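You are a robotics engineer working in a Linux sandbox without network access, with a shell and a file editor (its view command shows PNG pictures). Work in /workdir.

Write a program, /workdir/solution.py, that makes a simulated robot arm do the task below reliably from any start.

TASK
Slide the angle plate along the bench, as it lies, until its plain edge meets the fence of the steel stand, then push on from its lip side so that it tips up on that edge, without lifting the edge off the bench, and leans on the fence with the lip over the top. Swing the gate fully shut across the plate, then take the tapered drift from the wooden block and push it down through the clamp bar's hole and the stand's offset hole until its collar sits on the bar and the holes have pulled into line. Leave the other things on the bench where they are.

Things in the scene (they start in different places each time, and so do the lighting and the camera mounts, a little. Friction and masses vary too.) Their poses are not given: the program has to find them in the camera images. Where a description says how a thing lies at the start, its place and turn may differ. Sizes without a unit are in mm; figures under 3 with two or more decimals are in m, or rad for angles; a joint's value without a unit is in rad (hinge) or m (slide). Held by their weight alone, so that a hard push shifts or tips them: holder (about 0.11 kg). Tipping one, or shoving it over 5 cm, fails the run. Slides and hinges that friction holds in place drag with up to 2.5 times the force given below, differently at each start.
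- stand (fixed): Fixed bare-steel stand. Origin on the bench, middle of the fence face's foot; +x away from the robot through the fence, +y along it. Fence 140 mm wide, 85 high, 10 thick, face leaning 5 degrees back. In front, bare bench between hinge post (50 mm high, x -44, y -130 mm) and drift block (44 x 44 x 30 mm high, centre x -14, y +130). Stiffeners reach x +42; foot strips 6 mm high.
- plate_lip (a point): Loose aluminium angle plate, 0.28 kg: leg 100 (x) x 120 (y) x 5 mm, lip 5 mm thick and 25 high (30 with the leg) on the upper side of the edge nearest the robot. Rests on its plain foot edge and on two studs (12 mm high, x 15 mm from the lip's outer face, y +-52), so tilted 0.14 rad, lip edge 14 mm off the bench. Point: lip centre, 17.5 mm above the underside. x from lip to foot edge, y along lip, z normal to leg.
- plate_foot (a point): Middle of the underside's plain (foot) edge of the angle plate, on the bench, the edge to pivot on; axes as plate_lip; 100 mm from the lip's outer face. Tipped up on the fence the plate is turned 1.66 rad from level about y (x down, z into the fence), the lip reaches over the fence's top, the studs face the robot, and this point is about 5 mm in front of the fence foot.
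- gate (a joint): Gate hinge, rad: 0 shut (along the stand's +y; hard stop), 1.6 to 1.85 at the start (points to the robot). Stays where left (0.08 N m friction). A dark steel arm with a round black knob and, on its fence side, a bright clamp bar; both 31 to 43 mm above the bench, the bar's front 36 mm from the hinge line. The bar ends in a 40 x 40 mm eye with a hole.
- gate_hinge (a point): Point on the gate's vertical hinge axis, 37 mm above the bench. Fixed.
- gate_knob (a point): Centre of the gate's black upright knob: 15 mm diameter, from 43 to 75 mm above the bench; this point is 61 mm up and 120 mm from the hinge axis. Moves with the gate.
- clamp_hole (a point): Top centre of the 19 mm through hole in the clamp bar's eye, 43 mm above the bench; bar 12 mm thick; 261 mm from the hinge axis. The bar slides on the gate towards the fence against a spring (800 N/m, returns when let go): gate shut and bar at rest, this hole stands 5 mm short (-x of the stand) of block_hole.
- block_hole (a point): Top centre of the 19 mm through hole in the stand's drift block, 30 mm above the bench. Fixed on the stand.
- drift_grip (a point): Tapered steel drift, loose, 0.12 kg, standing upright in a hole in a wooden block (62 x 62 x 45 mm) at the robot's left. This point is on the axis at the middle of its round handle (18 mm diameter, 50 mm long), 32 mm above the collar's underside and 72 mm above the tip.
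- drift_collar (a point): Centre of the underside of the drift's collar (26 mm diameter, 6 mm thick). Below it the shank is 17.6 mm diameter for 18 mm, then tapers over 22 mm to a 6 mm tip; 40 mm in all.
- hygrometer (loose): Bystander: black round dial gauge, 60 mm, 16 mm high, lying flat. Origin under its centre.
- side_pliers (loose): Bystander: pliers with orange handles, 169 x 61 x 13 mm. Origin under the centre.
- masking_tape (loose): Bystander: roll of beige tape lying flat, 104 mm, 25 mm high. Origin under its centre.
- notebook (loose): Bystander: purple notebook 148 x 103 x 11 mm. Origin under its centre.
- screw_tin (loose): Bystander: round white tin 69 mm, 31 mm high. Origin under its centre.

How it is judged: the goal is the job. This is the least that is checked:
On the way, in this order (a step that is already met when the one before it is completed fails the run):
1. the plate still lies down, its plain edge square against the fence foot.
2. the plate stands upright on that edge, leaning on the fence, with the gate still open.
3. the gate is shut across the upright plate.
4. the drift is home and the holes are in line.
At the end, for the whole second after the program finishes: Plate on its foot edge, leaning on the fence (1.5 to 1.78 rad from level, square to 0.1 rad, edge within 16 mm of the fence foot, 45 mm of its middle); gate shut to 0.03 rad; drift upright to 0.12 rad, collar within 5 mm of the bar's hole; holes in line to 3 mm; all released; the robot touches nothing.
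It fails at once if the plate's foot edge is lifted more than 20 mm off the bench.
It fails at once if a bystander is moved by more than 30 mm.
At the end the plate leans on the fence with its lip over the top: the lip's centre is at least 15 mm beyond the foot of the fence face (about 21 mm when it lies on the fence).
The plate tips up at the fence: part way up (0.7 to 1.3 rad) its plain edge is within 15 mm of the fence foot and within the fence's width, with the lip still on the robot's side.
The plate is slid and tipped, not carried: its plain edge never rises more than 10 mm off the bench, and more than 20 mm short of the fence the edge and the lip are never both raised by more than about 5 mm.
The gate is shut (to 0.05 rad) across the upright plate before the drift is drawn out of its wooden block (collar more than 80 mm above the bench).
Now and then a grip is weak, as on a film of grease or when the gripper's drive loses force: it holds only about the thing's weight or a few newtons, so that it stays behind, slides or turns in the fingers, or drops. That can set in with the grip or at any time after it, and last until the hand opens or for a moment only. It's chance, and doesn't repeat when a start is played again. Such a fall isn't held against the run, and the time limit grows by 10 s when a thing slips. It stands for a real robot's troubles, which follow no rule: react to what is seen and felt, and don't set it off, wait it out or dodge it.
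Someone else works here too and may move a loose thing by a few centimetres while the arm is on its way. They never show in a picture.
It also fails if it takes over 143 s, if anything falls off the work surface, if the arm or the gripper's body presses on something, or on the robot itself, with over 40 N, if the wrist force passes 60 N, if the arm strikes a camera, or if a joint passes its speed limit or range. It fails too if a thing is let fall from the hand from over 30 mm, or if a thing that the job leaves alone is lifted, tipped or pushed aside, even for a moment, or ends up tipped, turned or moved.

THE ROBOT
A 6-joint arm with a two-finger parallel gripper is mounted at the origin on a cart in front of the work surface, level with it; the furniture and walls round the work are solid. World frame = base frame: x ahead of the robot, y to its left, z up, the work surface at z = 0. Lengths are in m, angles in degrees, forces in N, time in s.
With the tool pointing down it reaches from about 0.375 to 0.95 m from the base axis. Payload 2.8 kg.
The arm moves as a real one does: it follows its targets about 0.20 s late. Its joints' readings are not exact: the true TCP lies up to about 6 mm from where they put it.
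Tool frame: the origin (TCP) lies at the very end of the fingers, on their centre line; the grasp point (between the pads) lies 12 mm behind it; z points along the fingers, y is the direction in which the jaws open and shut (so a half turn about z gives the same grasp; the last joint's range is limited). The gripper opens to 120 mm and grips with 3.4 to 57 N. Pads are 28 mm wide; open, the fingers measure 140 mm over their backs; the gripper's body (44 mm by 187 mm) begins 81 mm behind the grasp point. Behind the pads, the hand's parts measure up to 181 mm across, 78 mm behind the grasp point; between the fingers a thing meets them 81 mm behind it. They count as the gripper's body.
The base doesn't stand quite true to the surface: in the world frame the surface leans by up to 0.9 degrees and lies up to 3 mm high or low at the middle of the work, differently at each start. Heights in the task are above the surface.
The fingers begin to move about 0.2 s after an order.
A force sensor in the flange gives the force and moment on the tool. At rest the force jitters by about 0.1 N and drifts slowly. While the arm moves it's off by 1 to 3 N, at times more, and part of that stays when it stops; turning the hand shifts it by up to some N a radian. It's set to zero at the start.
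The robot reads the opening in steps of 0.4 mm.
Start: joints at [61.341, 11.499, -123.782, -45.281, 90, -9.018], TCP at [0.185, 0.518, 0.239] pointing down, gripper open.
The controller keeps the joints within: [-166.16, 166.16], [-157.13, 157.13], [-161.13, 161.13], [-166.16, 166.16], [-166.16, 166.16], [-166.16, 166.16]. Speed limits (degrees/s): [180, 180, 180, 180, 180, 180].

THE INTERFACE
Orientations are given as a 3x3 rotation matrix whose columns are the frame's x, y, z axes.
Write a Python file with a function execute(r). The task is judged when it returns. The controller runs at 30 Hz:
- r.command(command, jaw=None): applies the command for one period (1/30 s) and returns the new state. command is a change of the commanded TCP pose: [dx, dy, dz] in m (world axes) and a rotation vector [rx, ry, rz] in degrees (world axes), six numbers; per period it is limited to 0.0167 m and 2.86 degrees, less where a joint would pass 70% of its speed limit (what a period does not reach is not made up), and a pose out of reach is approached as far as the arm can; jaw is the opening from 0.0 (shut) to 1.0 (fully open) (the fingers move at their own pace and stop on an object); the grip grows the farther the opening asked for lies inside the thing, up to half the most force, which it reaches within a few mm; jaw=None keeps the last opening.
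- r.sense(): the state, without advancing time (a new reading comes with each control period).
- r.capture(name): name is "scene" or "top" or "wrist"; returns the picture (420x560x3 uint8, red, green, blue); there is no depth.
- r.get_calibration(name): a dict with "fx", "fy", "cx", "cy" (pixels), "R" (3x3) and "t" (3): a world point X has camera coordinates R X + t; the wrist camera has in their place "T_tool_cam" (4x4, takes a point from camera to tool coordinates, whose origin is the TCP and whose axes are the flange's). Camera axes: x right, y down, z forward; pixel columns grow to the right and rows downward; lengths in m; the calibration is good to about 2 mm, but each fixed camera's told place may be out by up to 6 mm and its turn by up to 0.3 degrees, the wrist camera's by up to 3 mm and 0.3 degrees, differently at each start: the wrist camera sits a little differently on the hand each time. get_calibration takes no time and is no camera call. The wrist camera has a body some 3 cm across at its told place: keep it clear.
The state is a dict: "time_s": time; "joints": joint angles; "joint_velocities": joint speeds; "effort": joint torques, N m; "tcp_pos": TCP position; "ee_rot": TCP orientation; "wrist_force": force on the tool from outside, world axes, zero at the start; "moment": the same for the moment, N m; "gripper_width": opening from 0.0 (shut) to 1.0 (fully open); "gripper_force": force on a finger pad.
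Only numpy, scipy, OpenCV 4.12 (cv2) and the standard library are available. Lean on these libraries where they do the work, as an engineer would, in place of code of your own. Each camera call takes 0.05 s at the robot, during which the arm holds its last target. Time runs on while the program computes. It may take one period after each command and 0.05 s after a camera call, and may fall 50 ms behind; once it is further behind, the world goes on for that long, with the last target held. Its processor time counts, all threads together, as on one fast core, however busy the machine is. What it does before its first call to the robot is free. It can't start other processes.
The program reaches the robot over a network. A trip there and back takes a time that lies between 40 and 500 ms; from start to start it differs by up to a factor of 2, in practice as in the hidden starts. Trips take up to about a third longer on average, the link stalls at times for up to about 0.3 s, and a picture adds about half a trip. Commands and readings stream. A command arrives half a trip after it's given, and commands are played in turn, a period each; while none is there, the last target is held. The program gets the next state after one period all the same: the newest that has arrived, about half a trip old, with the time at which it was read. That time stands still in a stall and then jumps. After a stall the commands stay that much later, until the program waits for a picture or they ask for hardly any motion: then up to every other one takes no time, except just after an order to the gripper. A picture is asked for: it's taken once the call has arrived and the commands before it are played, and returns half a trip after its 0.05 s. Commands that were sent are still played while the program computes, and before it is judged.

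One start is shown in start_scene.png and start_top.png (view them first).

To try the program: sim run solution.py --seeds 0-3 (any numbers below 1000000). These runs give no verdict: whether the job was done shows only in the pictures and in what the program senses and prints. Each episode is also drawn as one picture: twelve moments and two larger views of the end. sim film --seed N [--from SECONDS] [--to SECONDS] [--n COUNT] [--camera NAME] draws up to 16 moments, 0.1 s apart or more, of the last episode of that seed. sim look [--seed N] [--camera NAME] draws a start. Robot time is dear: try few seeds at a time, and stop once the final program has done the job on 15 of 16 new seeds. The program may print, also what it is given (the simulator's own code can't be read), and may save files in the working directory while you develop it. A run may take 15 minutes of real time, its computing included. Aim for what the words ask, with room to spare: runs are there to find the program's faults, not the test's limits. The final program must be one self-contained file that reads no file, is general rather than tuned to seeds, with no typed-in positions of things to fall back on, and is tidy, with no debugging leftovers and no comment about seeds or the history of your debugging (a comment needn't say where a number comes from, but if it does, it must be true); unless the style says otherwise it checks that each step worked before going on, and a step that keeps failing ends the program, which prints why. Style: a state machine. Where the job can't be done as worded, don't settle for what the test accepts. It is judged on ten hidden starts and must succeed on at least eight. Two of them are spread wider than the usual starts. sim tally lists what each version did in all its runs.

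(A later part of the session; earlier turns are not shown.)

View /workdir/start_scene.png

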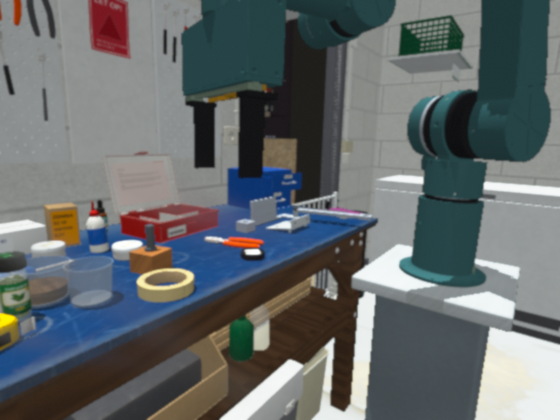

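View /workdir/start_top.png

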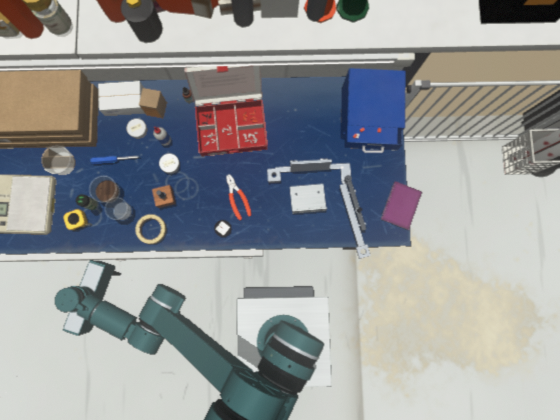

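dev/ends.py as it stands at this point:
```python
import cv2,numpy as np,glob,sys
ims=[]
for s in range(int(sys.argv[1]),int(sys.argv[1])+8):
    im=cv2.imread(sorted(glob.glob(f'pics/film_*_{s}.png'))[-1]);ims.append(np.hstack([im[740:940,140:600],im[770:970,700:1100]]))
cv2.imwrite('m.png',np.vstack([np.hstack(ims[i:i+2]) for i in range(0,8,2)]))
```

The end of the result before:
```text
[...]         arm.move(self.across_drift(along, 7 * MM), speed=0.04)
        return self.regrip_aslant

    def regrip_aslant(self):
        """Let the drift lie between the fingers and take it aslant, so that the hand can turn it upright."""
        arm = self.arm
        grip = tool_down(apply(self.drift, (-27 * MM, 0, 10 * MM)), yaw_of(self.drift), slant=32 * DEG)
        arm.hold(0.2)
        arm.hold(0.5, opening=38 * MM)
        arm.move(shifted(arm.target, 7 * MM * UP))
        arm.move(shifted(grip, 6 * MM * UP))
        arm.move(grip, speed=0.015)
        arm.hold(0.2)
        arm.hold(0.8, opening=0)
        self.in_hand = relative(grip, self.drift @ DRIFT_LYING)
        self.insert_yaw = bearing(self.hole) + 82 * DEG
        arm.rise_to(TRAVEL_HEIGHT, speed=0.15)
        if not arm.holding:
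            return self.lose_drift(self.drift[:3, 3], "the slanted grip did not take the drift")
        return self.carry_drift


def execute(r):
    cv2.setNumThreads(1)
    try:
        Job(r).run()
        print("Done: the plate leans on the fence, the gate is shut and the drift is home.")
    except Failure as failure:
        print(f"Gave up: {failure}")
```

```bash
cd /workdir && sim tally | tail -30; sed -n 360,835p solution.py
```

View /workdir/pics/film_39_114.png

```text
versions 1-3: 3 runs
version 4, dev/trial.py: 4 runs, on seeds 1-4; peak wrist force 20 N, highest fall 0 mm, largest shift of a thing to be left alone 2 mm
version 5, dev/trial_drop.py: 1 runs, on seeds 5; peak wrist force 14 N, highest fall 63 mm, largest shift of a thing to be left alone 1 mm
version 6, dev/trial.py: 6 runs, on seeds 6-11; peak wrist force 16 N, highest fall 0 mm, largest shift of a thing to be left alone 2 mm
version 7, dev/trial_drop151.py: 1 runs, on seeds 151; peak wrist force 13 N, highest fall 57 mm, largest shift of a thing to be left alone 4 mm
version 8, dev/trial_drop199.py: 1 runs, on seeds 199; peak wrist force 13 N, highest fall 57 mm, largest shift of a thing to be left alone 14 mm
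version 9, dev/trial_drop188.py: 1 runs, on seeds 188; peak wrist force 15 N, highest fall 47 mm, largest shift of a thing to be left alone 0 mm
version 10, dev/trial_drop158.py: 1 runs, on seeds 158; peak wrist force 14 N, highest fall 38 mm, largest shift of a thing to be left alone 1 mm
version 11, dev/trial_dropA.py: 1 runs, on seeds 191; peak wrist force 17 N, highest fall 49 mm, largest shift of a thing to be left alone 0 mm
version 12, dev/trial_slid.py: 1 runs, on seeds 207; peak wrist force 17 N, highest fall 0 mm, largest shift of a thing to be left alone 0 mm
version 13, solution.py: 16 runs, on seeds 1000-1015; peak wrist force 16 N, highest fall 0 mm, largest shift of a thing to be left alone 3 mm
version 14, dev/trial_dropB.py: 2 runs, on seeds 114,220; peak wrist force 19 N, highest fall 71 mm, largest shift of a thing to be left alone 54 mm
version 15, dev/trial_dropB.py: 1 runs, on seeds 114; peak wrist force 15 N, highest fall 53 mm, largest shift of a thing to be left alone 1 mm
The program as it stands hasn't run.
        rough, _ = search(view, parts, guesses, *args, allowed=new_place, **options)
        taken.append(apply(rough, centre))
        yield rough


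def turned(T, degrees, about=(0, 0, 0)):
    """Copies of a pose turned about its own z axis through the point `about`."""
    about = np.array(about, float)
    return [T @ level(about, a * DEG) @ pose(-about) for a in degrees]


# ---------------------------------------------------------------- the arm

RATE = 30
SPEED, TURN_RATE = 0.22, 65 * DEG
CREEP = 1.5 * MM          # per second: contact is stiff and is reported up to a second late
NEAREST_REACH, FARTHEST_REACH = 0.375, 0.85
WRIST_OFFSET, HAND_LENGTH, MAX_TWIST = 86 * MM, 240 * MM, 155 * DEG
EMPTY_OPENING = HANDLE_WIDTH - 4 * MM


def ease(u):
    u = np.clip(u, 0, 1)
    return u * u * (3 - 2 * u)


def within_reach(T):
    """The pose moved straight out from the base if it is too close in."""
    radius = np.hypot(*T[:2, 3])
    return shifted(T, np.r_[T[:2, 3] * max(NEAREST_REACH / radius - 1, 0), 0])


def arm_heading(point):
    """The first joint's angle with the tool over `point`."""
    return bearing(point) - np.arcsin(WRIST_OFFSET / np.hypot(*point[:2]))


def twist(T):
    """How far the last joint is turned from its middle with the tool at T."""
    return (yaw_of(T) - arm_heading(T[:3, 3])) % (2 * np.pi) - np.pi


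class Arm:
    """Streams poses to the robot and keeps track of the commanded one."""

    def __init__(self, robot):
        self.robot = robot
        self.state = robot.sense()
        self.target = self.tcp
        self.in_step = False      # the first reading sags a little from the commanded pose
        self.calibration = robot.get_calibration("wrist")
        self.camera_mount = np.array(self.calibration["T_tool_cam"])
        self.zero = np.zeros(3)
        self.emptied_at = None    # where the hand was when the fingers last closed on nothing

    @property
    def tcp(self):
        T = pose(self.state["tcp_pos"])
        T[:3, :3] = self.state["ee_rot"]
        return T

    @property
    def force(self):
        return self.state["wrist_force"] - self.zero

    @property
    def opening(self):
        return self.state["gripper_width"] * MAX_OPENING

    @property
    def holding(self):
        return self.opening > EMPTY_OPENING and self.state["gripper_force"] > 0.1

    def step(self, T, opening=None):
        turn = Rotation.from_matrix(T[:3, :3] @ self.target[:3, :3].T).as_rotvec(degrees=True)
        jaw = None if opening is None else opening / MAX_OPENING
        self.state = self.robot.command(np.r_[T[:3, 3] - self.target[:3, 3], turn], jaw)
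        self.target = T
        if self.opening > EMPTY_OPENING:
            self.emptied_at = self.state["tcp_pos"]

    def hold(self, seconds, opening=None):
        for _ in range(round(seconds * RATE)):
            self.step(self.target, opening)

    def follow(self, path, seconds, opening=None, limit=None):
        """Play path(0..1), easing in and out. Stops and returns False if the force passes `limit`."""
        count = max(round(seconds * RATE), 1)
        for i in range(count):
            self.step(path(ease((i + 1) / count)), opening)
            if limit and np.linalg.norm(self.force) > limit:
                self.back_off()
                return False
        return True

    def back_off(self):
        """Take the target back to where the arm really is."""
        start, end = self.target, self.tcp
        for u in np.linspace(0.25, 1, 4):
            self.step(blend(start, end, u))

    def move(self, T, speed=SPEED, opening=None, limit=None):
        """Straight move; `speed` is the peak speed."""
        start = self.target
        turn = Rotation.from_matrix(relative(start, T)[:3, :3]).magnitude()
        seconds = 1.5 * max(np.linalg.norm(T[:3, 3] - start[:3, 3]) / speed, turn / TURN_RATE, 0.25)
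        return self.follow(lambda u: blend(start, T, u), seconds, opening, limit)

    def rise_to(self, z, speed=SPEED):
        if z > self.target[2, 3]:
            self.move(shifted(self.target, (z - self.target[2, 3]) * UP), speed)

    def travel(self, T, opening=None):
        """Move through free space, keeping away from the base and from the last joint's limit."""
        twists = twist(self.target), twist(T)
        if abs(twists[1] - twists[0]) > 150 * DEG:
            halfway = (self.target[:3, 3] + T[:3, 3]) / 2
            self.travel(within_reach(tool_down(halfway, arm_heading(halfway) + np.mean(twists))), opening)
        start = self.target
        turn = Rotation.from_matrix(relative(start, T)[:3, :3]).magnitude()
        seconds = max(np.linalg.norm(T[:3, 3] - start[:3, 3]) / SPEED, 1.5 * turn / TURN_RATE) + 0.35

        def path(u):
            straight = blend(start, T, u)
            return blend(straight, within_reach(straight), min(1, 8 * u, 8 - 8 * u))

        self.follow(path, seconds, opening)

    def settle(self):
        """Wait until the readings show the arm at rest at its target."""
        self.hold(0.3)
        for _ in range(round(1.5 * RATE)):
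            if (np.linalg.norm(self.state["tcp_pos"] - self.target[:3, 3]) < 1.5 * MM
                    and np.abs(self.state["joint_velocities"]).max() < 0.8):
                break
            self.step(self.target)

    def tare(self):
        """Zero the force; the arm must be at rest."""
        readings = []
        for _ in range(6):
            self.step(self.target)
            readings.append(self.state["wrist_force"])
        self.zero = np.mean(readings, axis=0)

    def creep(self, direction, length, threshold, preload=0.0):
        """Inch along until something pushes back, then stand `preload` past that point.

        Returns the pose of first contact, or None if nothing was met.
        """
        start, pushes = self.target, 0
        for i in range(round((length / CREEP + 1.2) * RATE)):
            self.step(shifted(start, direction * min(length, CREEP * (i + 1) / RATE)))
            pushes = pushes + 1 if -self.force @ direction > threshold else 0
            if pushes == 2:
                reached = (self.state["tcp_pos"] - start[:3, 3]) @ direction
                self.step(shifted(start, direction * (reached + preload)))
                return shifted(start, direction * reached)
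        return None

    def picture(self):
        """A wrist picture taken at rest, with the state that belongs to it."""
        self.hold(0.45)
        image = self.robot.capture("wrist")
        self.state = self.robot.sense()
        if not self.in_step or np.linalg.norm(self.state["tcp_pos"] - self.target[:3, 3]) > 4 * MM:
            self.target, self.in_step = self.tcp, True
        return image

    def view(self, image=None, holding=False):
        """A wrist view with the fingers masked; a held thing is hidden by the nearer finger only."""
        image = self.picture() if image is None else image
        hand = fingers(self.opening)[:2 if holding else 4]
        return View(image, self.calibration, self.tcp @ self.camera_mount, placed(self.tcp, hand))

    def overhead(self):
        c = self.robot.get_calibration("top")
        world_to_camera = pose(c["t"])
        world_to_camera[:3, :3] = c["R"]
        return View(self.robot.capture("top"), c, np.linalg.inv(world_to_camera))

    def calibrate(self, image):
        """Correct the camera's told place from where it sees the fully open fingers."""
        told = np.array(self.calibration["T_tool_cam"])
        view = View(image, self.calibration, told, hand=[])
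        seen, share = fit(view, fingers(MAX_OPENING), np.eye(4), (4, 4, 4, 0, 0, 0), "black",
                          reaches=(16, 8, 4, 2))
        self.camera_mount = relative(seen, told)
        return share > 0.5


# ---------------------------------------------------------------- the job

TRAVEL_HEIGHT = 135 * MM      # fingertips clear of the upright plate and the standing drift
PUSH_OPENING = 56 * MM        # both fingers bear on the lip, inside the studs
PUSH_HEIGHT = 6 * MM          # fingertips between the bench and the lip's lower corner
FINGER_BACK = 10 * MM
HAND_HALF_SIZE = (26 * MM, 97 * MM)
GRIP_HEIGHT = 16 * MM         # fingertips above the collar's underside
PAD_CENTRE = 32 * MM          # middle of the gripped length, likewise
NARROW = 46 * MM              # an opening that frees the drift and keeps clear of the upright plate
# Where along a lying drift it can be gripped, and how far to open: handle, collar or shank.
LYING_GRIPS = np.array([(30, 40), (24, 40), (40, 40), (3, 42), (-16, 38), (48, 40),
                        (30, 28), (40, 28), (-17, 28), (50, 28)]) * MM
GATE_SHUT = 0.015
WORK_MIDDLE = level(((NEAREST_REACH + FARTHEST_REACH) / 2, 0, 0), 0)
ATTEMPTS = 5


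class Failure(Exception):
    """The job cannot go on; the text says why."""


def in_work_area(point):
    return point[0] > 0.3 and np.hypot(*point[:2]) < FARTHEST_REACH


def distance(A, B):
    return np.linalg.norm(A[:2, 3] - B[:2, 3])


def lip_corner(angle):
    """x and z, from the fence's foot, of the plate's rearmost corner while it tips against the fence."""
    foot = PLATE_THICKNESS * (np.cos(angle) * np.tan(FENCE_LEAN) - np.sin(angle))
    return foot - PLATE_LENGTH * np.cos(angle), PLATE_LENGTH * np.sin(angle)


class Job:
    """Each state is a method that returns the next state, or None when the job is done."""

    def __init__(self, robot):
        self.arm = Arm(robot)
        self.top = None               # the latest picture from above
        self.stand = self.plate = self.holder = self.drift = None
        self.gate_angle = None
        self.hole = None              # the block's hole, level with the top of the clamp bar
        self.in_hand = None           # the drift in the tool frame
        self.insert_yaw = 0.0
        self.not_holders = []         # places where the wrist camera found no wooden block
        self.looks = [self.aim_at_drift]      # the states still to try in search of the drift
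        self.bench_spots = []
        self.complaint = ""

    def run(self):
        visits = {}
        state = self.survey
        while state:
            name = state.__name__
            visits[name] = visits.get(name, 0) + 1
            if visits[name] > ATTEMPTS:
                raise Failure(f"{name} was tried {ATTEMPTS} times; the last problem: {self.complaint}")
            self.say(name)
            state = state()

    def say(self, text):
        print(f"{self.arm.state['time_s']:6.1f} s  {text}")

    def retry(self, state, complaint):
        self.complaint = complaint
        self.say("  " + complaint)
        return state

    # ---- what is known of the scene

    @property
    def gate(self):
        return self.stand @ level(HINGE, self.gate_angle)

    @property
    def fixtures(self):
        return placed(self.stand, STAND) + placed(self.gate, GATE)

    @property
    def plate_parts(self):
        return placed(self.plate, PLATE + STUDS)

    def over_stand(self, x, y, z):
        return tool_down(apply(self.stand, (x, y, z)), yaw_of(self.stand))

    def see_gate(self, view, angles, others=()):
        """Find the gate's angle, trying `angles` in turn."""
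        guesses = [self.stand @ level(HINGE, angle) for angle in angles]
        gate, share = best_fit(view, GATE, guesses, (0, 0, 0, 0, 0, 5), enough=0.6,
                               others=placed(self.stand, STAND) + list(others))
        if share > 0.3:
            self.gate_angle = yaw_of(relative(self.stand, gate))
        return share > 0.3

    def see_lying_plate(self, view, guess, radius):
        guesses = turned(guess, range(-36, 37, 4), about=(-PLATE_LENGTH / 2, 0, 0))
        rough, _ = search(view, LYING_PLATE, guesses, radius, others=self.fixtures)
        plate, share = fit(view, LYING_PLATE, rough, (5, 5, 1.5, 0, 0, 4), others=self.fixtures,
                           reaches=(14, 7, 3, 2))
        if share > 0.6:
            self.plate = plate
        return share > 0.6

    def see_upright_plate(self, view, others):
        plate, share = fit(view, PLATE + STUDS, self.plate, (1, 8, 3, 1, 3, 0), others=others,
                           reaches=(16, 8, 4, 2))
        if share > 0.5:
            self.plate = plate
        return share > 0.5

    def plate_leans_on_fence(self):
        plate = relative(self.stand, self.plate)
        return plate[0, 3] > -10 * MM and apply(plate, LIP_CENTRE)[0] > 17 * MM

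    def see_hole(self, view, others=()):
        """Fit the stand again from close by, where the camera's errors are small."""
        others = placed(self.gate, GATE) + self.plate_parts + list(others)
        stand, share = fit(view, STAND, self.stand, (3, 3, 1, 0, 0, 0), others=others)
        if share > 0.5:
            self.stand = stand
            self.hole = apply(stand, HOLE)
        return share > 0.5

    # ---- finding things

    def survey(self):
        """Rough place of the stand, from above."""
        self.top = self.arm.overhead()
        self.stand, score = search(self.top, STAND, turned(WORK_MIDDLE, range(-40, 41, 4)), 0.6,
                                   allowed=in_work_area)
        if score < 0.12:
            return self.retry(self.survey, "no stand in the top picture")
        return self.inspect

    def inspect(self):
        """One wrist picture of stand, gate and plate; it also calibrates the camera."""
        arm = self.arm
        arm.travel(self.over_stand(-75 * MM, -10 * MM, 0.23), MAX_OPENING)
        image = arm.picture()
        if not arm.calibrate(image):
            return self.retry(self.inspect, "the fingers are not where the camera should see them")
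        view = arm.view(image)
        rough, _ = search(view, STAND, turned(self.stand, range(-6, 7, 2)), 35 * MM)
        self.stand, share = fit(view, STAND, rough, (5, 5, 5, 0.5, 0.5, 2))
        if share < 0.55:
            return self.retry(self.inspect, "the stand's outline does not fit")
        if not self.see_gate(view, (1.72, 1.62, 1.82, 1.52, 1.92, 2.02, 1.42)):
            return self.retry(self.inspect, "the open gate's outline does not fit")
        if not self.see_lying_plate(view, self.stand @ pose((-60 * MM, 0, 0)), 90 * MM):
            return self.retry(self.inspect, "no lying plate in front of the fence")
        return self.aim_at_plate

    # ---- the plate

    @staticmethod
    def pusher(plate, gap, height=PUSH_HEIGHT):
        """Tool pose with the fingers' front edges `gap` behind the lying plate.

        Close to the base the hand leans away from it, which keeps the wrist within reach.
        """
        point = apply(plate, (-PLATE_LENGTH * np.cos(PLATE_REST) - PAD_HALF_WIDTH - gap, 0, height))
        lean = np.clip((NEAREST_REACH + 10 * MM - np.hypot(*point[:2])) / HAND_LENGTH, 0, 12 * DEG)
        return tool_down(point + PAD_HALF_WIDTH * np.sin(lean) * UP, yaw_of(plate), slant=-lean)

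    def aim_at_plate(self):
        """Look again from close by, in case the plate was moved, and come down behind it."""
        arm, before = self.arm, self.plate
        arm.travel(self.pusher(before, -25 * MM, 95 * MM), MAX_OPENING)
        if not self.see_lying_plate(arm.view(), before, 60 * MM):
            arm.rise_to(TRAVEL_HEIGHT)
            return self.retry(self.inspect, "lost sight of the plate")
        if distance(self.plate, before) > 10 * MM:
            return self.retry(self.aim_at_plate, "the plate has been moved")
        arm.move(self.pusher(self.plate, 12 * MM, 65 * MM), speed=0.12, opening=PUSH_OPENING)
        arm.move(self.pusher(self.plate, 12 * MM), speed=0.08)
        return self.slide_plate

    def slide_plate(self):
        """Push with both fingers, steering the plate square and towards the fence's middle."""
        arm = self.arm
        to_centre = pose((-60 * MM, 0, 0))
        start = relative(self.stand, self.plate @ to_centre)
        (x0, y0, z0), yaw0 = start[:3, 3], yaw_of(start)
        x1 = to_centre[0, 3] - 3.5 * MM
        run = max(x1 - x0, 0)
        sidestep = run * np.tan(np.clip(np.arctan2(-y0, run), yaw0 / 2 - 0.35, yaw0 / 2 + 0.35))

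        def path(u):
            centre = level((x1 - (1 - u) * run, y0 + u * sidestep, z0), yaw0 * (1 - min(1, u / 0.85)))
            return self.pusher(self.stand @ centre @ np.linalg.inv(to_centre), 0)

        arm.settle()
        arm.tare()
        clear = arm.move(path(0), speed=0.03, limit=15) and arm.follow(path, 1 + run / 0.035, limit=15)
        arm.settle()
        forward = self.stand[:3, 0]
        contact = arm.creep(forward, 9 * MM, 6, preload=0.4 * MM) if clear else None
        if contact is not None and self.plate_meets_fence(contact):
            return self.tip_plate
        arm.move(shifted(arm.target, -forward * 10 * MM))
        arm.rise_to(TRAVEL_HEIGHT)
        return self.retry(self.inspect, "the plate did not meet the fence squarely")

    def plate_meets_fence(self, contact):
        """The push stopped where the fence should stop it, and the plate lies square before the fingers."""
        x, y, _ = relative(self.stand, contact)[:3, 3]
        if abs(x + PAD_HALF_WIDTH - lip_corner(PLATE_REST)[0]) > 4 * MM:
            return False
        plate, share = fit(self.arm.view(), LYING_PLATE, self.stand @ pose((0, y, 0)), (2, 8, 1, 0, 0, 2),
                           others=self.fixtures, reaches=(28, 12, 5, 2))
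        plate = relative(self.stand, plate)
        self.plate = self.stand @ pose((-PLATE_THICKNESS, plate[1, 3], 0), (0, PLATE_UPRIGHT, 0))
        return share > 0.5 and abs(plate[1, 3] - y) < 12 * MM and abs(yaw_of(plate)) < 2.5 * DEG

    def tip_plate(self):
        """Push the lip's corner round its arc; the foot edge stays down at the fence's foot.

        Near the top the fingers lag below the arc, so that the last push is lower than the fence's top.
        """
        arm = self.arm
        start, played = arm.target, []
        x0, z0 = lip_corner(PLATE_REST)

        def path(u):
            played.append(u)
            angle = PLATE_REST + u * (93 * DEG - PLATE_REST)
            x, z = lip_corner(angle)
            lag = 20 * MM * ease((angle - 58 * DEG) / (35 * DEG))
            return shifted(start, self.stand[:3, :3] @ (x - x0, 0, z - z0 - lag))

        if not arm.follow(path, 7, limit=35):
            reached = played[-1]
            arm.follow(lambda u: shifted(path(reached * (1 - u)), -self.stand[:3, 0] * 2 * MM), 1 + 3 * reached)
        arm.hold(0.2)
        arm.move(shifted(arm.target, -self.stand[:3, 0] * 25 * MM), speed=0.1)
        arm.rise_to(TRAVEL_HEIGHT)
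        return self.check_plate

    def check_plate(self):
        arm = self.arm
        arm.travel(self.over_stand(-65 * MM, -10 * MM, 0.21), MAX_OPENING)
        view = arm.view()
        if not self.see_upright_plate(view, self.fixtures):
            if self.see_lying_plate(view, self.stand, 60 * MM):
                return self.retry(self.aim_at_plate, "the plate did not stay up")
            return self.retry(self.check_plate, "the plate is neither upright nor lying")
        if not self.plate_leans_on_fence():
            return self.retry(self.press_plate, "the plate stands off the fence")
        if not self.see_gate(view, [self.gate_angle], self.plate_parts):
            return self.retry(self.check_plate, "the gate's outline does not fit")
        return self.shut_gate

    def press_plate(self):
        """Push the upright plate flat against the fence."""
        arm = self.arm
        x, y, _ = apply(relative(self.stand, self.plate), (-35 * MM, 0, 0)) - (PAD_HALF_WIDTH, 0, 0)
        arm.travel(self.over_stand(x - 25 * MM, y, TRAVEL_HEIGHT), PUSH_OPENING)
        arm.move(self.over_stand(x - 25 * MM, y, 35 * MM), speed=0.12)
        arm.move(self.over_stand(-PAD_HALF_WIDTH - 6 * MM, y, 35 * MM), speed=0.03)
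        arm.settle()
        arm.tare()
        arm.creep(self.stand[:3, 0], 8 * MM, 5)
        arm.move(shifted(arm.target, -self.stand[:3, 0] * 25 * MM), speed=0.1)
        arm.rise_to(TRAVEL_HEIGHT)
        return self.check_plate

    # ---- the gate

    def behind_knob(self, angle, height=53 * MM):
        """Shut fingers with the back of one against the knob when the gate stands at `angle`."""
        gate = self.stand @ level(HINGE, angle)
        return tool_down(apply(gate, (-KNOB_RADIUS - FINGER_BACK, KNOB_ARM, height)),
                         yaw_of(self.stand) + angle - np.pi / 2)

    def shut_gate(self):
        """Push the knob round its arc, and the last few mm by feel up to the stop."""
        arm = self.arm
        first, last = self.gate_angle + 0.11, 0.025
        arm.travel(self.behind_knob(first, TRAVEL_HEIGHT), 0)
        arm.move(self.behind_knob(first), speed=0.12)
        arm.follow(lambda u: self.behind_knob(first + u * (last - first)), 1 + 2.2 * (first - last))
        arm.settle()
```

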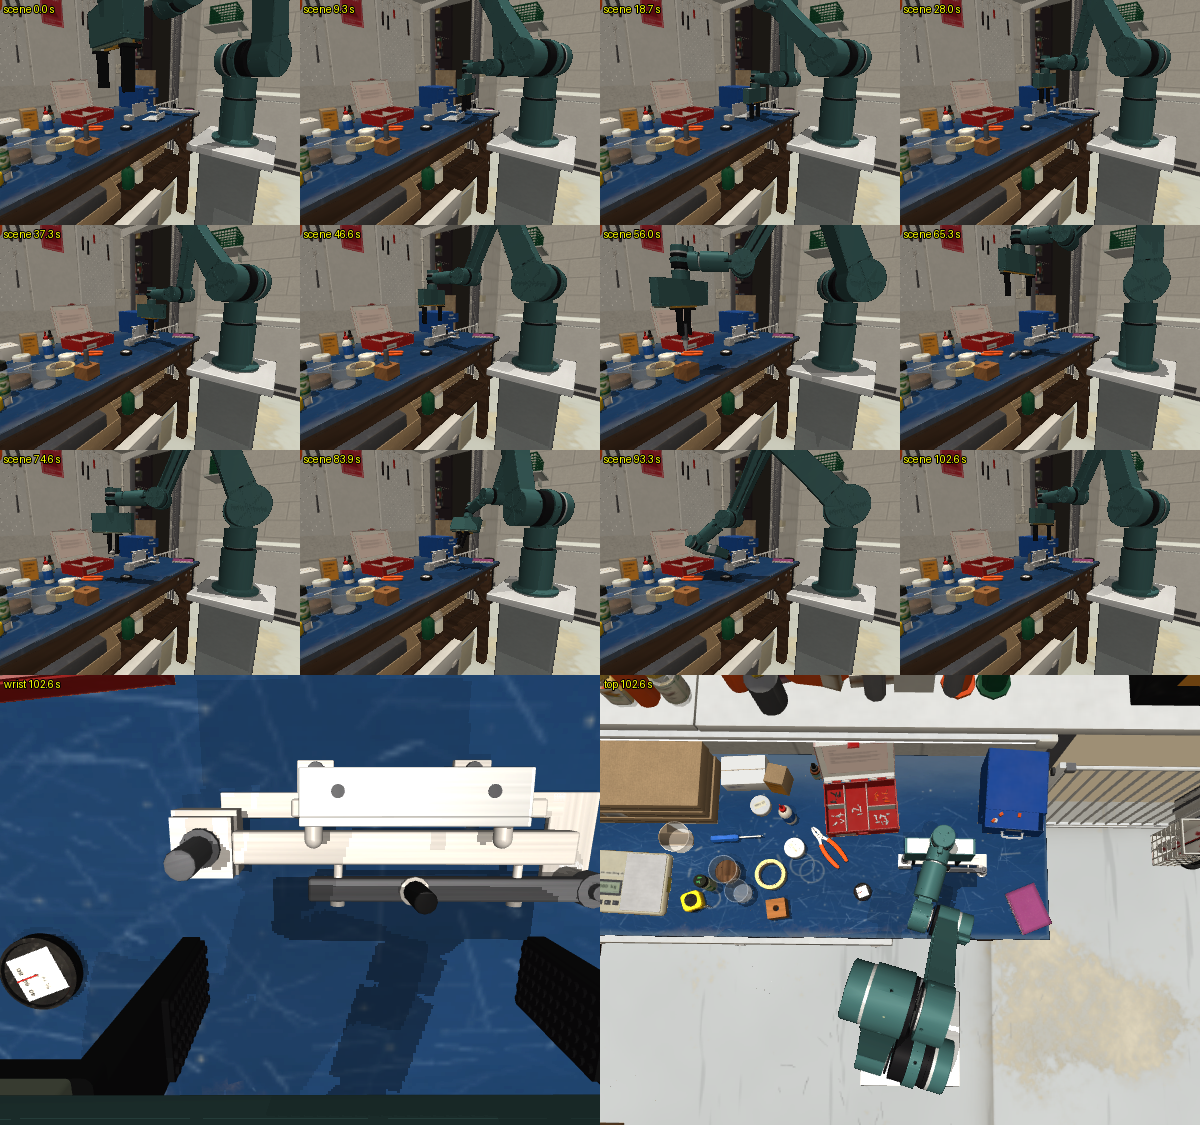

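```bash
cd /workdir && grep -ic "dbg\|seed" solution.py; md5sum solution.py; sim run solution.py --seeds 2000-2007 | grep -v "  [a-z_]*$"; python3 dev/ends.py 2000
```

```text
0
7484a197f965e61e709ed7ea44b09653  solution.py
seed 2000: ran (74.28 s, 1.4 s of it while the program computed)
  peaks (forces smoothed over 0.04 s; joint_speed as a share of its limit): {'wrist_N': 14.08, 'joint_speed': 0.26}
  printed:
    Done: the plate leans on the fence, the gate is shut and the drift is home.
seed 2001: ran (70.16 s, 1.07 s of it while the program computed)
  peaks (forces smoothed over 0.04 s; joint_speed as a share of its limit): {'wrist_N': 13.39, 'joint_speed': 0.26}
  printed:
    Done: the plate leans on the fence, the gate is shut and the drift is home.
seed 2002: ran (74.92 s, 1.36 s of it while the program computed)
  peaks (forces smoothed over 0.04 s; joint_speed as a share of its limit): {'wrist_N': 13.55, 'joint_speed': 0.26}
  printed:
    Done: the plate leans on the fence, the gate is shut and the drift is home.
seed 2003: ran (72.66 s, 1.13 s of it while the program computed)
  peaks (forces smoothed over 0.04 s; joint_speed as a share of its limit): {'wrist_N': 15.44, 'joint_speed': 0.25}
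  printed:
    Done: the plate leans on the fence, the gate is shut and the drift is home.
seed 2004: ran (73.77 s, 1.01 s of it while the program computed)
  peaks (forces smoothed over 0.04 s; joint_speed as a share of its limit): {'wrist_N': 17.5, 'joint_speed': 0.26}
  printed:
    Done: the plate leans on the fence, the gate is shut and the drift is home.
seed 2005: ran (70.01 s, 1.56 s of it while the program computed)
  peaks (forces smoothed over 0.04 s; joint_speed as a share of its limit): {'wrist_N': 13.13, 'joint_speed': 0.26}
  printed:
    Done: the plate leans on the fence, the gate is shut and the drift is home.
seed 2006: ran (73.35 s, 1.18 s of it while the program computed)
  peaks (forces smoothed over 0.04 s; joint_speed as a share of its limit): {'wrist_N': 15.89, 'joint_speed': 0.26}
  printed:
    Done: the plate leans on the fence, the gate is shut and the drift is home.
seed 2007: ran (74.95 s, 1.82 s of it while the program computed)
  peaks (forces smoothed over 0.04 s; joint_speed as a share of its limit): {'wrist_N': 14.51, 'joint_speed': 0.26}
  printed:
    Done: the plate leans on the fence, the gate is shut and the drift is home.
seed 2000 drawn, picture: /workdir/pics/film_47_2000.png
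seed 2001 drawn, picture: /workdir/pics/film_47_2001.png
seed 2002 drawn, picture: /workdir/pics/film_47_2002.png
seed 2003 drawn, picture: /workdir/pics/film_47_2003.png
seed 2004 drawn, picture: /workdir/pics/film_47_2004.png
seed 2005 drawn, picture: /workdir/pics/film_47_2005.png
seed 2006 drawn, picture: /workdir/pics/film_47_2006.png
seed 2007 drawn, picture: /workdir/pics/film_47_2007.png
8 run
```

View /workdir/m.png

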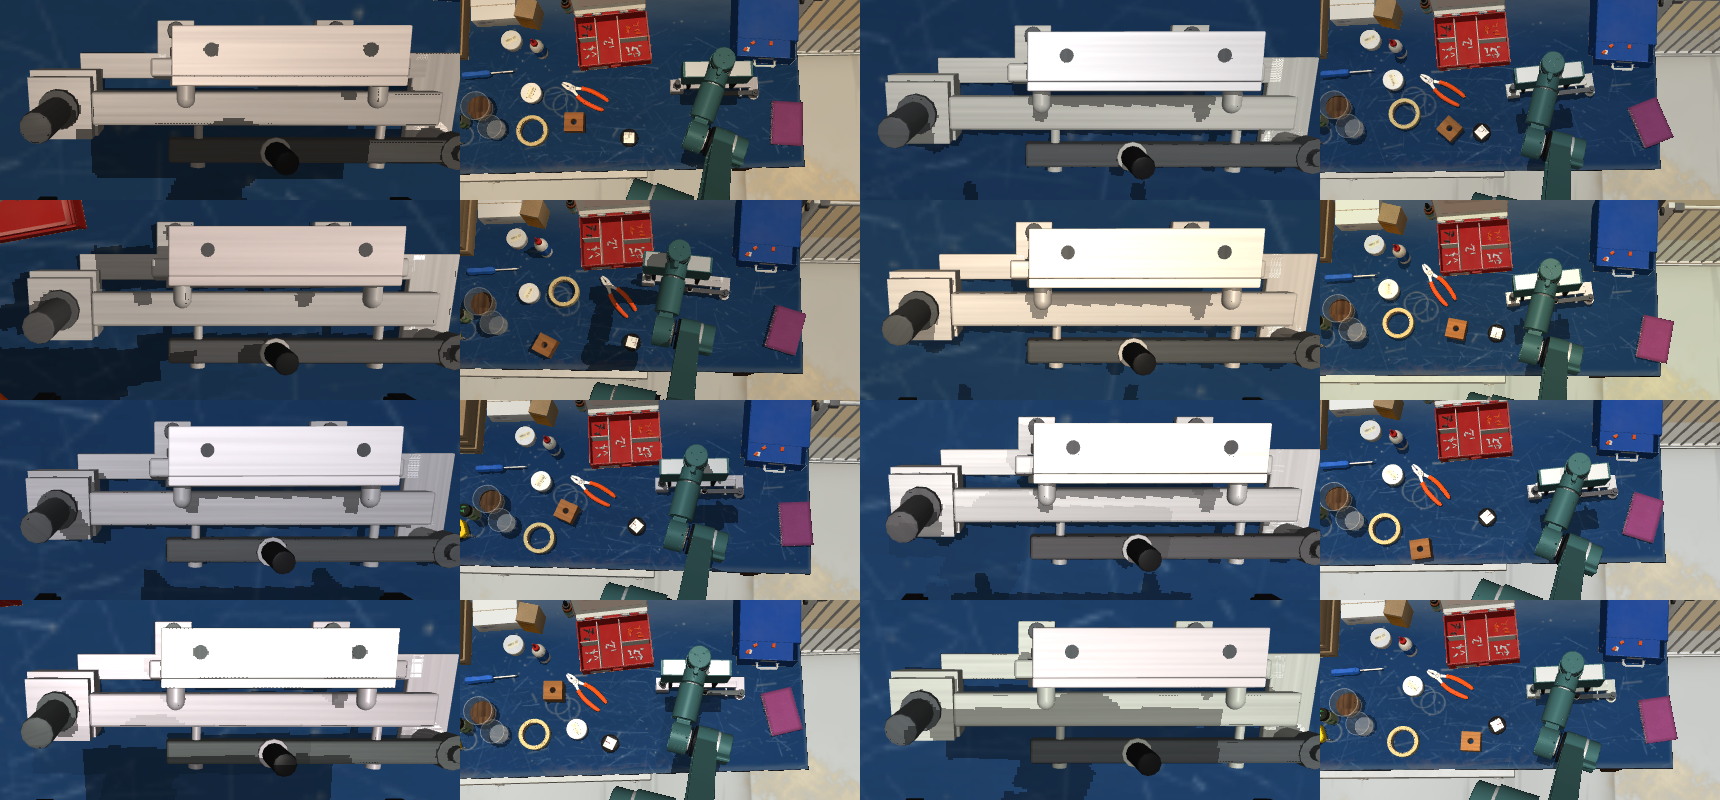

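```bash
cd /workdir && sim run solution.py --seeds 2008-2015 | grep -v "  [a-z_]*$"; python3 dev/ends.py 2008; sim tally | tail -3; md5sum solution.py
```

```text
seed 2008: ran (71.23 s, 1.71 s of it while the program computed)
  peaks (forces smoothed over 0.04 s; joint_speed as a share of its limit): {'wrist_N': 16.54, 'joint_speed': 0.25}
  printed:
    Done: the plate leans on the fence, the gate is shut and the drift is home.
seed 2009: ran (72.11 s, 0.97 s of it while the program computed)
  peaks (forces smoothed over 0.04 s; joint_speed as a share of its limit): {'wrist_N': 12.15, 'joint_speed': 0.26}
  printed:
    Done: the plate leans on the fence, the gate is shut and the drift is home.
seed 2010: ran (72.08 s, 1.83 s of it while the program computed)
  peaks (forces smoothed over 0.04 s; joint_speed as a share of its limit): {'wrist_N': 14.47, 'joint_speed': 0.26}
  printed:
    Done: the plate leans on the fence, the gate is shut and the drift is home.
seed 2011: ran (74.53 s, 1.88 s of it while the program computed)
  peaks (forces smoothed over 0.04 s; joint_speed as a share of its limit): {'wrist_N': 14.4, 'joint_speed': 0.26}
  printed:
    Done: the plate leans on the fence, the gate is shut and the drift is home.
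seed 2012: ran (73.23 s, 1.67 s of it while the program computed)
  peaks (forces smoothed over 0.04 s; joint_speed as a share of its limit): {'wrist_N': 12.96, 'joint_speed': 0.26}
  printed:
    Done: the plate leans on the fence, the gate is shut and the drift is home.
seed 2013: ran (75.51 s, 1.52 s of it while the program computed)
  peaks (forces smoothed over 0.04 s; joint_speed as a share of its limit): {'wrist_N': 13.95, 'joint_speed': 0.26}
  printed:
    Done: the plate leans on the fence, the gate is shut and the drift is home.
seed 2014: ran (69.53 s, 0.94 s of it while the program computed)
  peaks (forces smoothed over 0.04 s; joint_speed as a share of its limit): {'wrist_N': 13.64, 'joint_speed': 0.26}
  printed:
    Done: the plate leans on the fence, the gate is shut and the drift is home.
seed 2015: ran (76.45 s, 1.88 s of it while the program computed)
  peaks (forces smoothed over 0.04 s; joint_speed as a share of its limit): {'wrist_N': 13.43, 'joint_speed': 0.25}
  printed:
    Done: the plate leans on the fence, the gate is shut and the drift is home.
seed 2008 drawn, picture: /workdir/pics/film_55_2008.png
seed 2009 drawn, picture: /workdir/pics/film_55_2009.png
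seed 2010 drawn, picture: /workdir/pics/film_55_2010.png
seed 2011 drawn, picture: /workdir/pics/film_55_2011.png
seed 2012 drawn, picture: /workdir/pics/film_55_2012.png
seed 2013 drawn, picture: /workdir/pics/film_55_2013.png
seed 2014 drawn, picture: /workdir/pics/film_55_2014.png
seed 2015 drawn, picture: /workdir/pics/film_55_2015.png
8 run
version 14, dev/trial_dropB.py: 2 runs, on seeds 114,220; peak wrist force 19 N, highest fall 71 mm, largest shift of a thing to be left alone 54 mm
version 15, dev/trial_dropB.py: 1 runs, on seeds 114; peak wrist force 15 N, highest fall 53 mm, largest shift of a thing to be left alone 1 mm
version 16, solution.py as it stands: 16 runs, on seeds 2000-2015; peak wrist force 18 N, highest fall 0 mm, largest shift of a thing to be left alone 2 mm
7484a197f965e61e709ed7ea44b09653  solution.py
```

View /workdir/m.png

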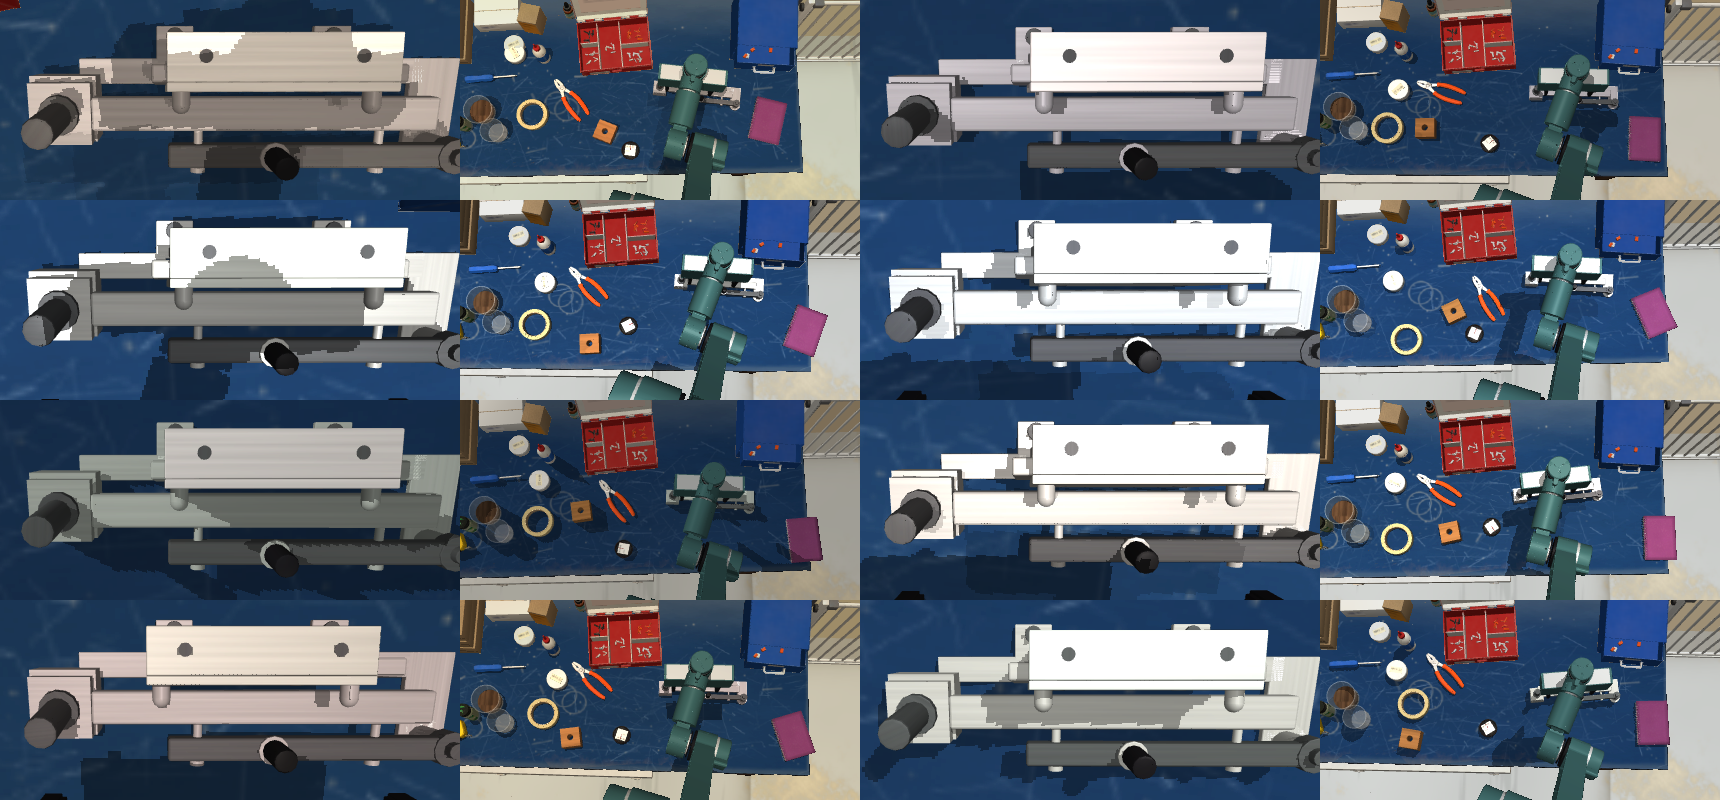

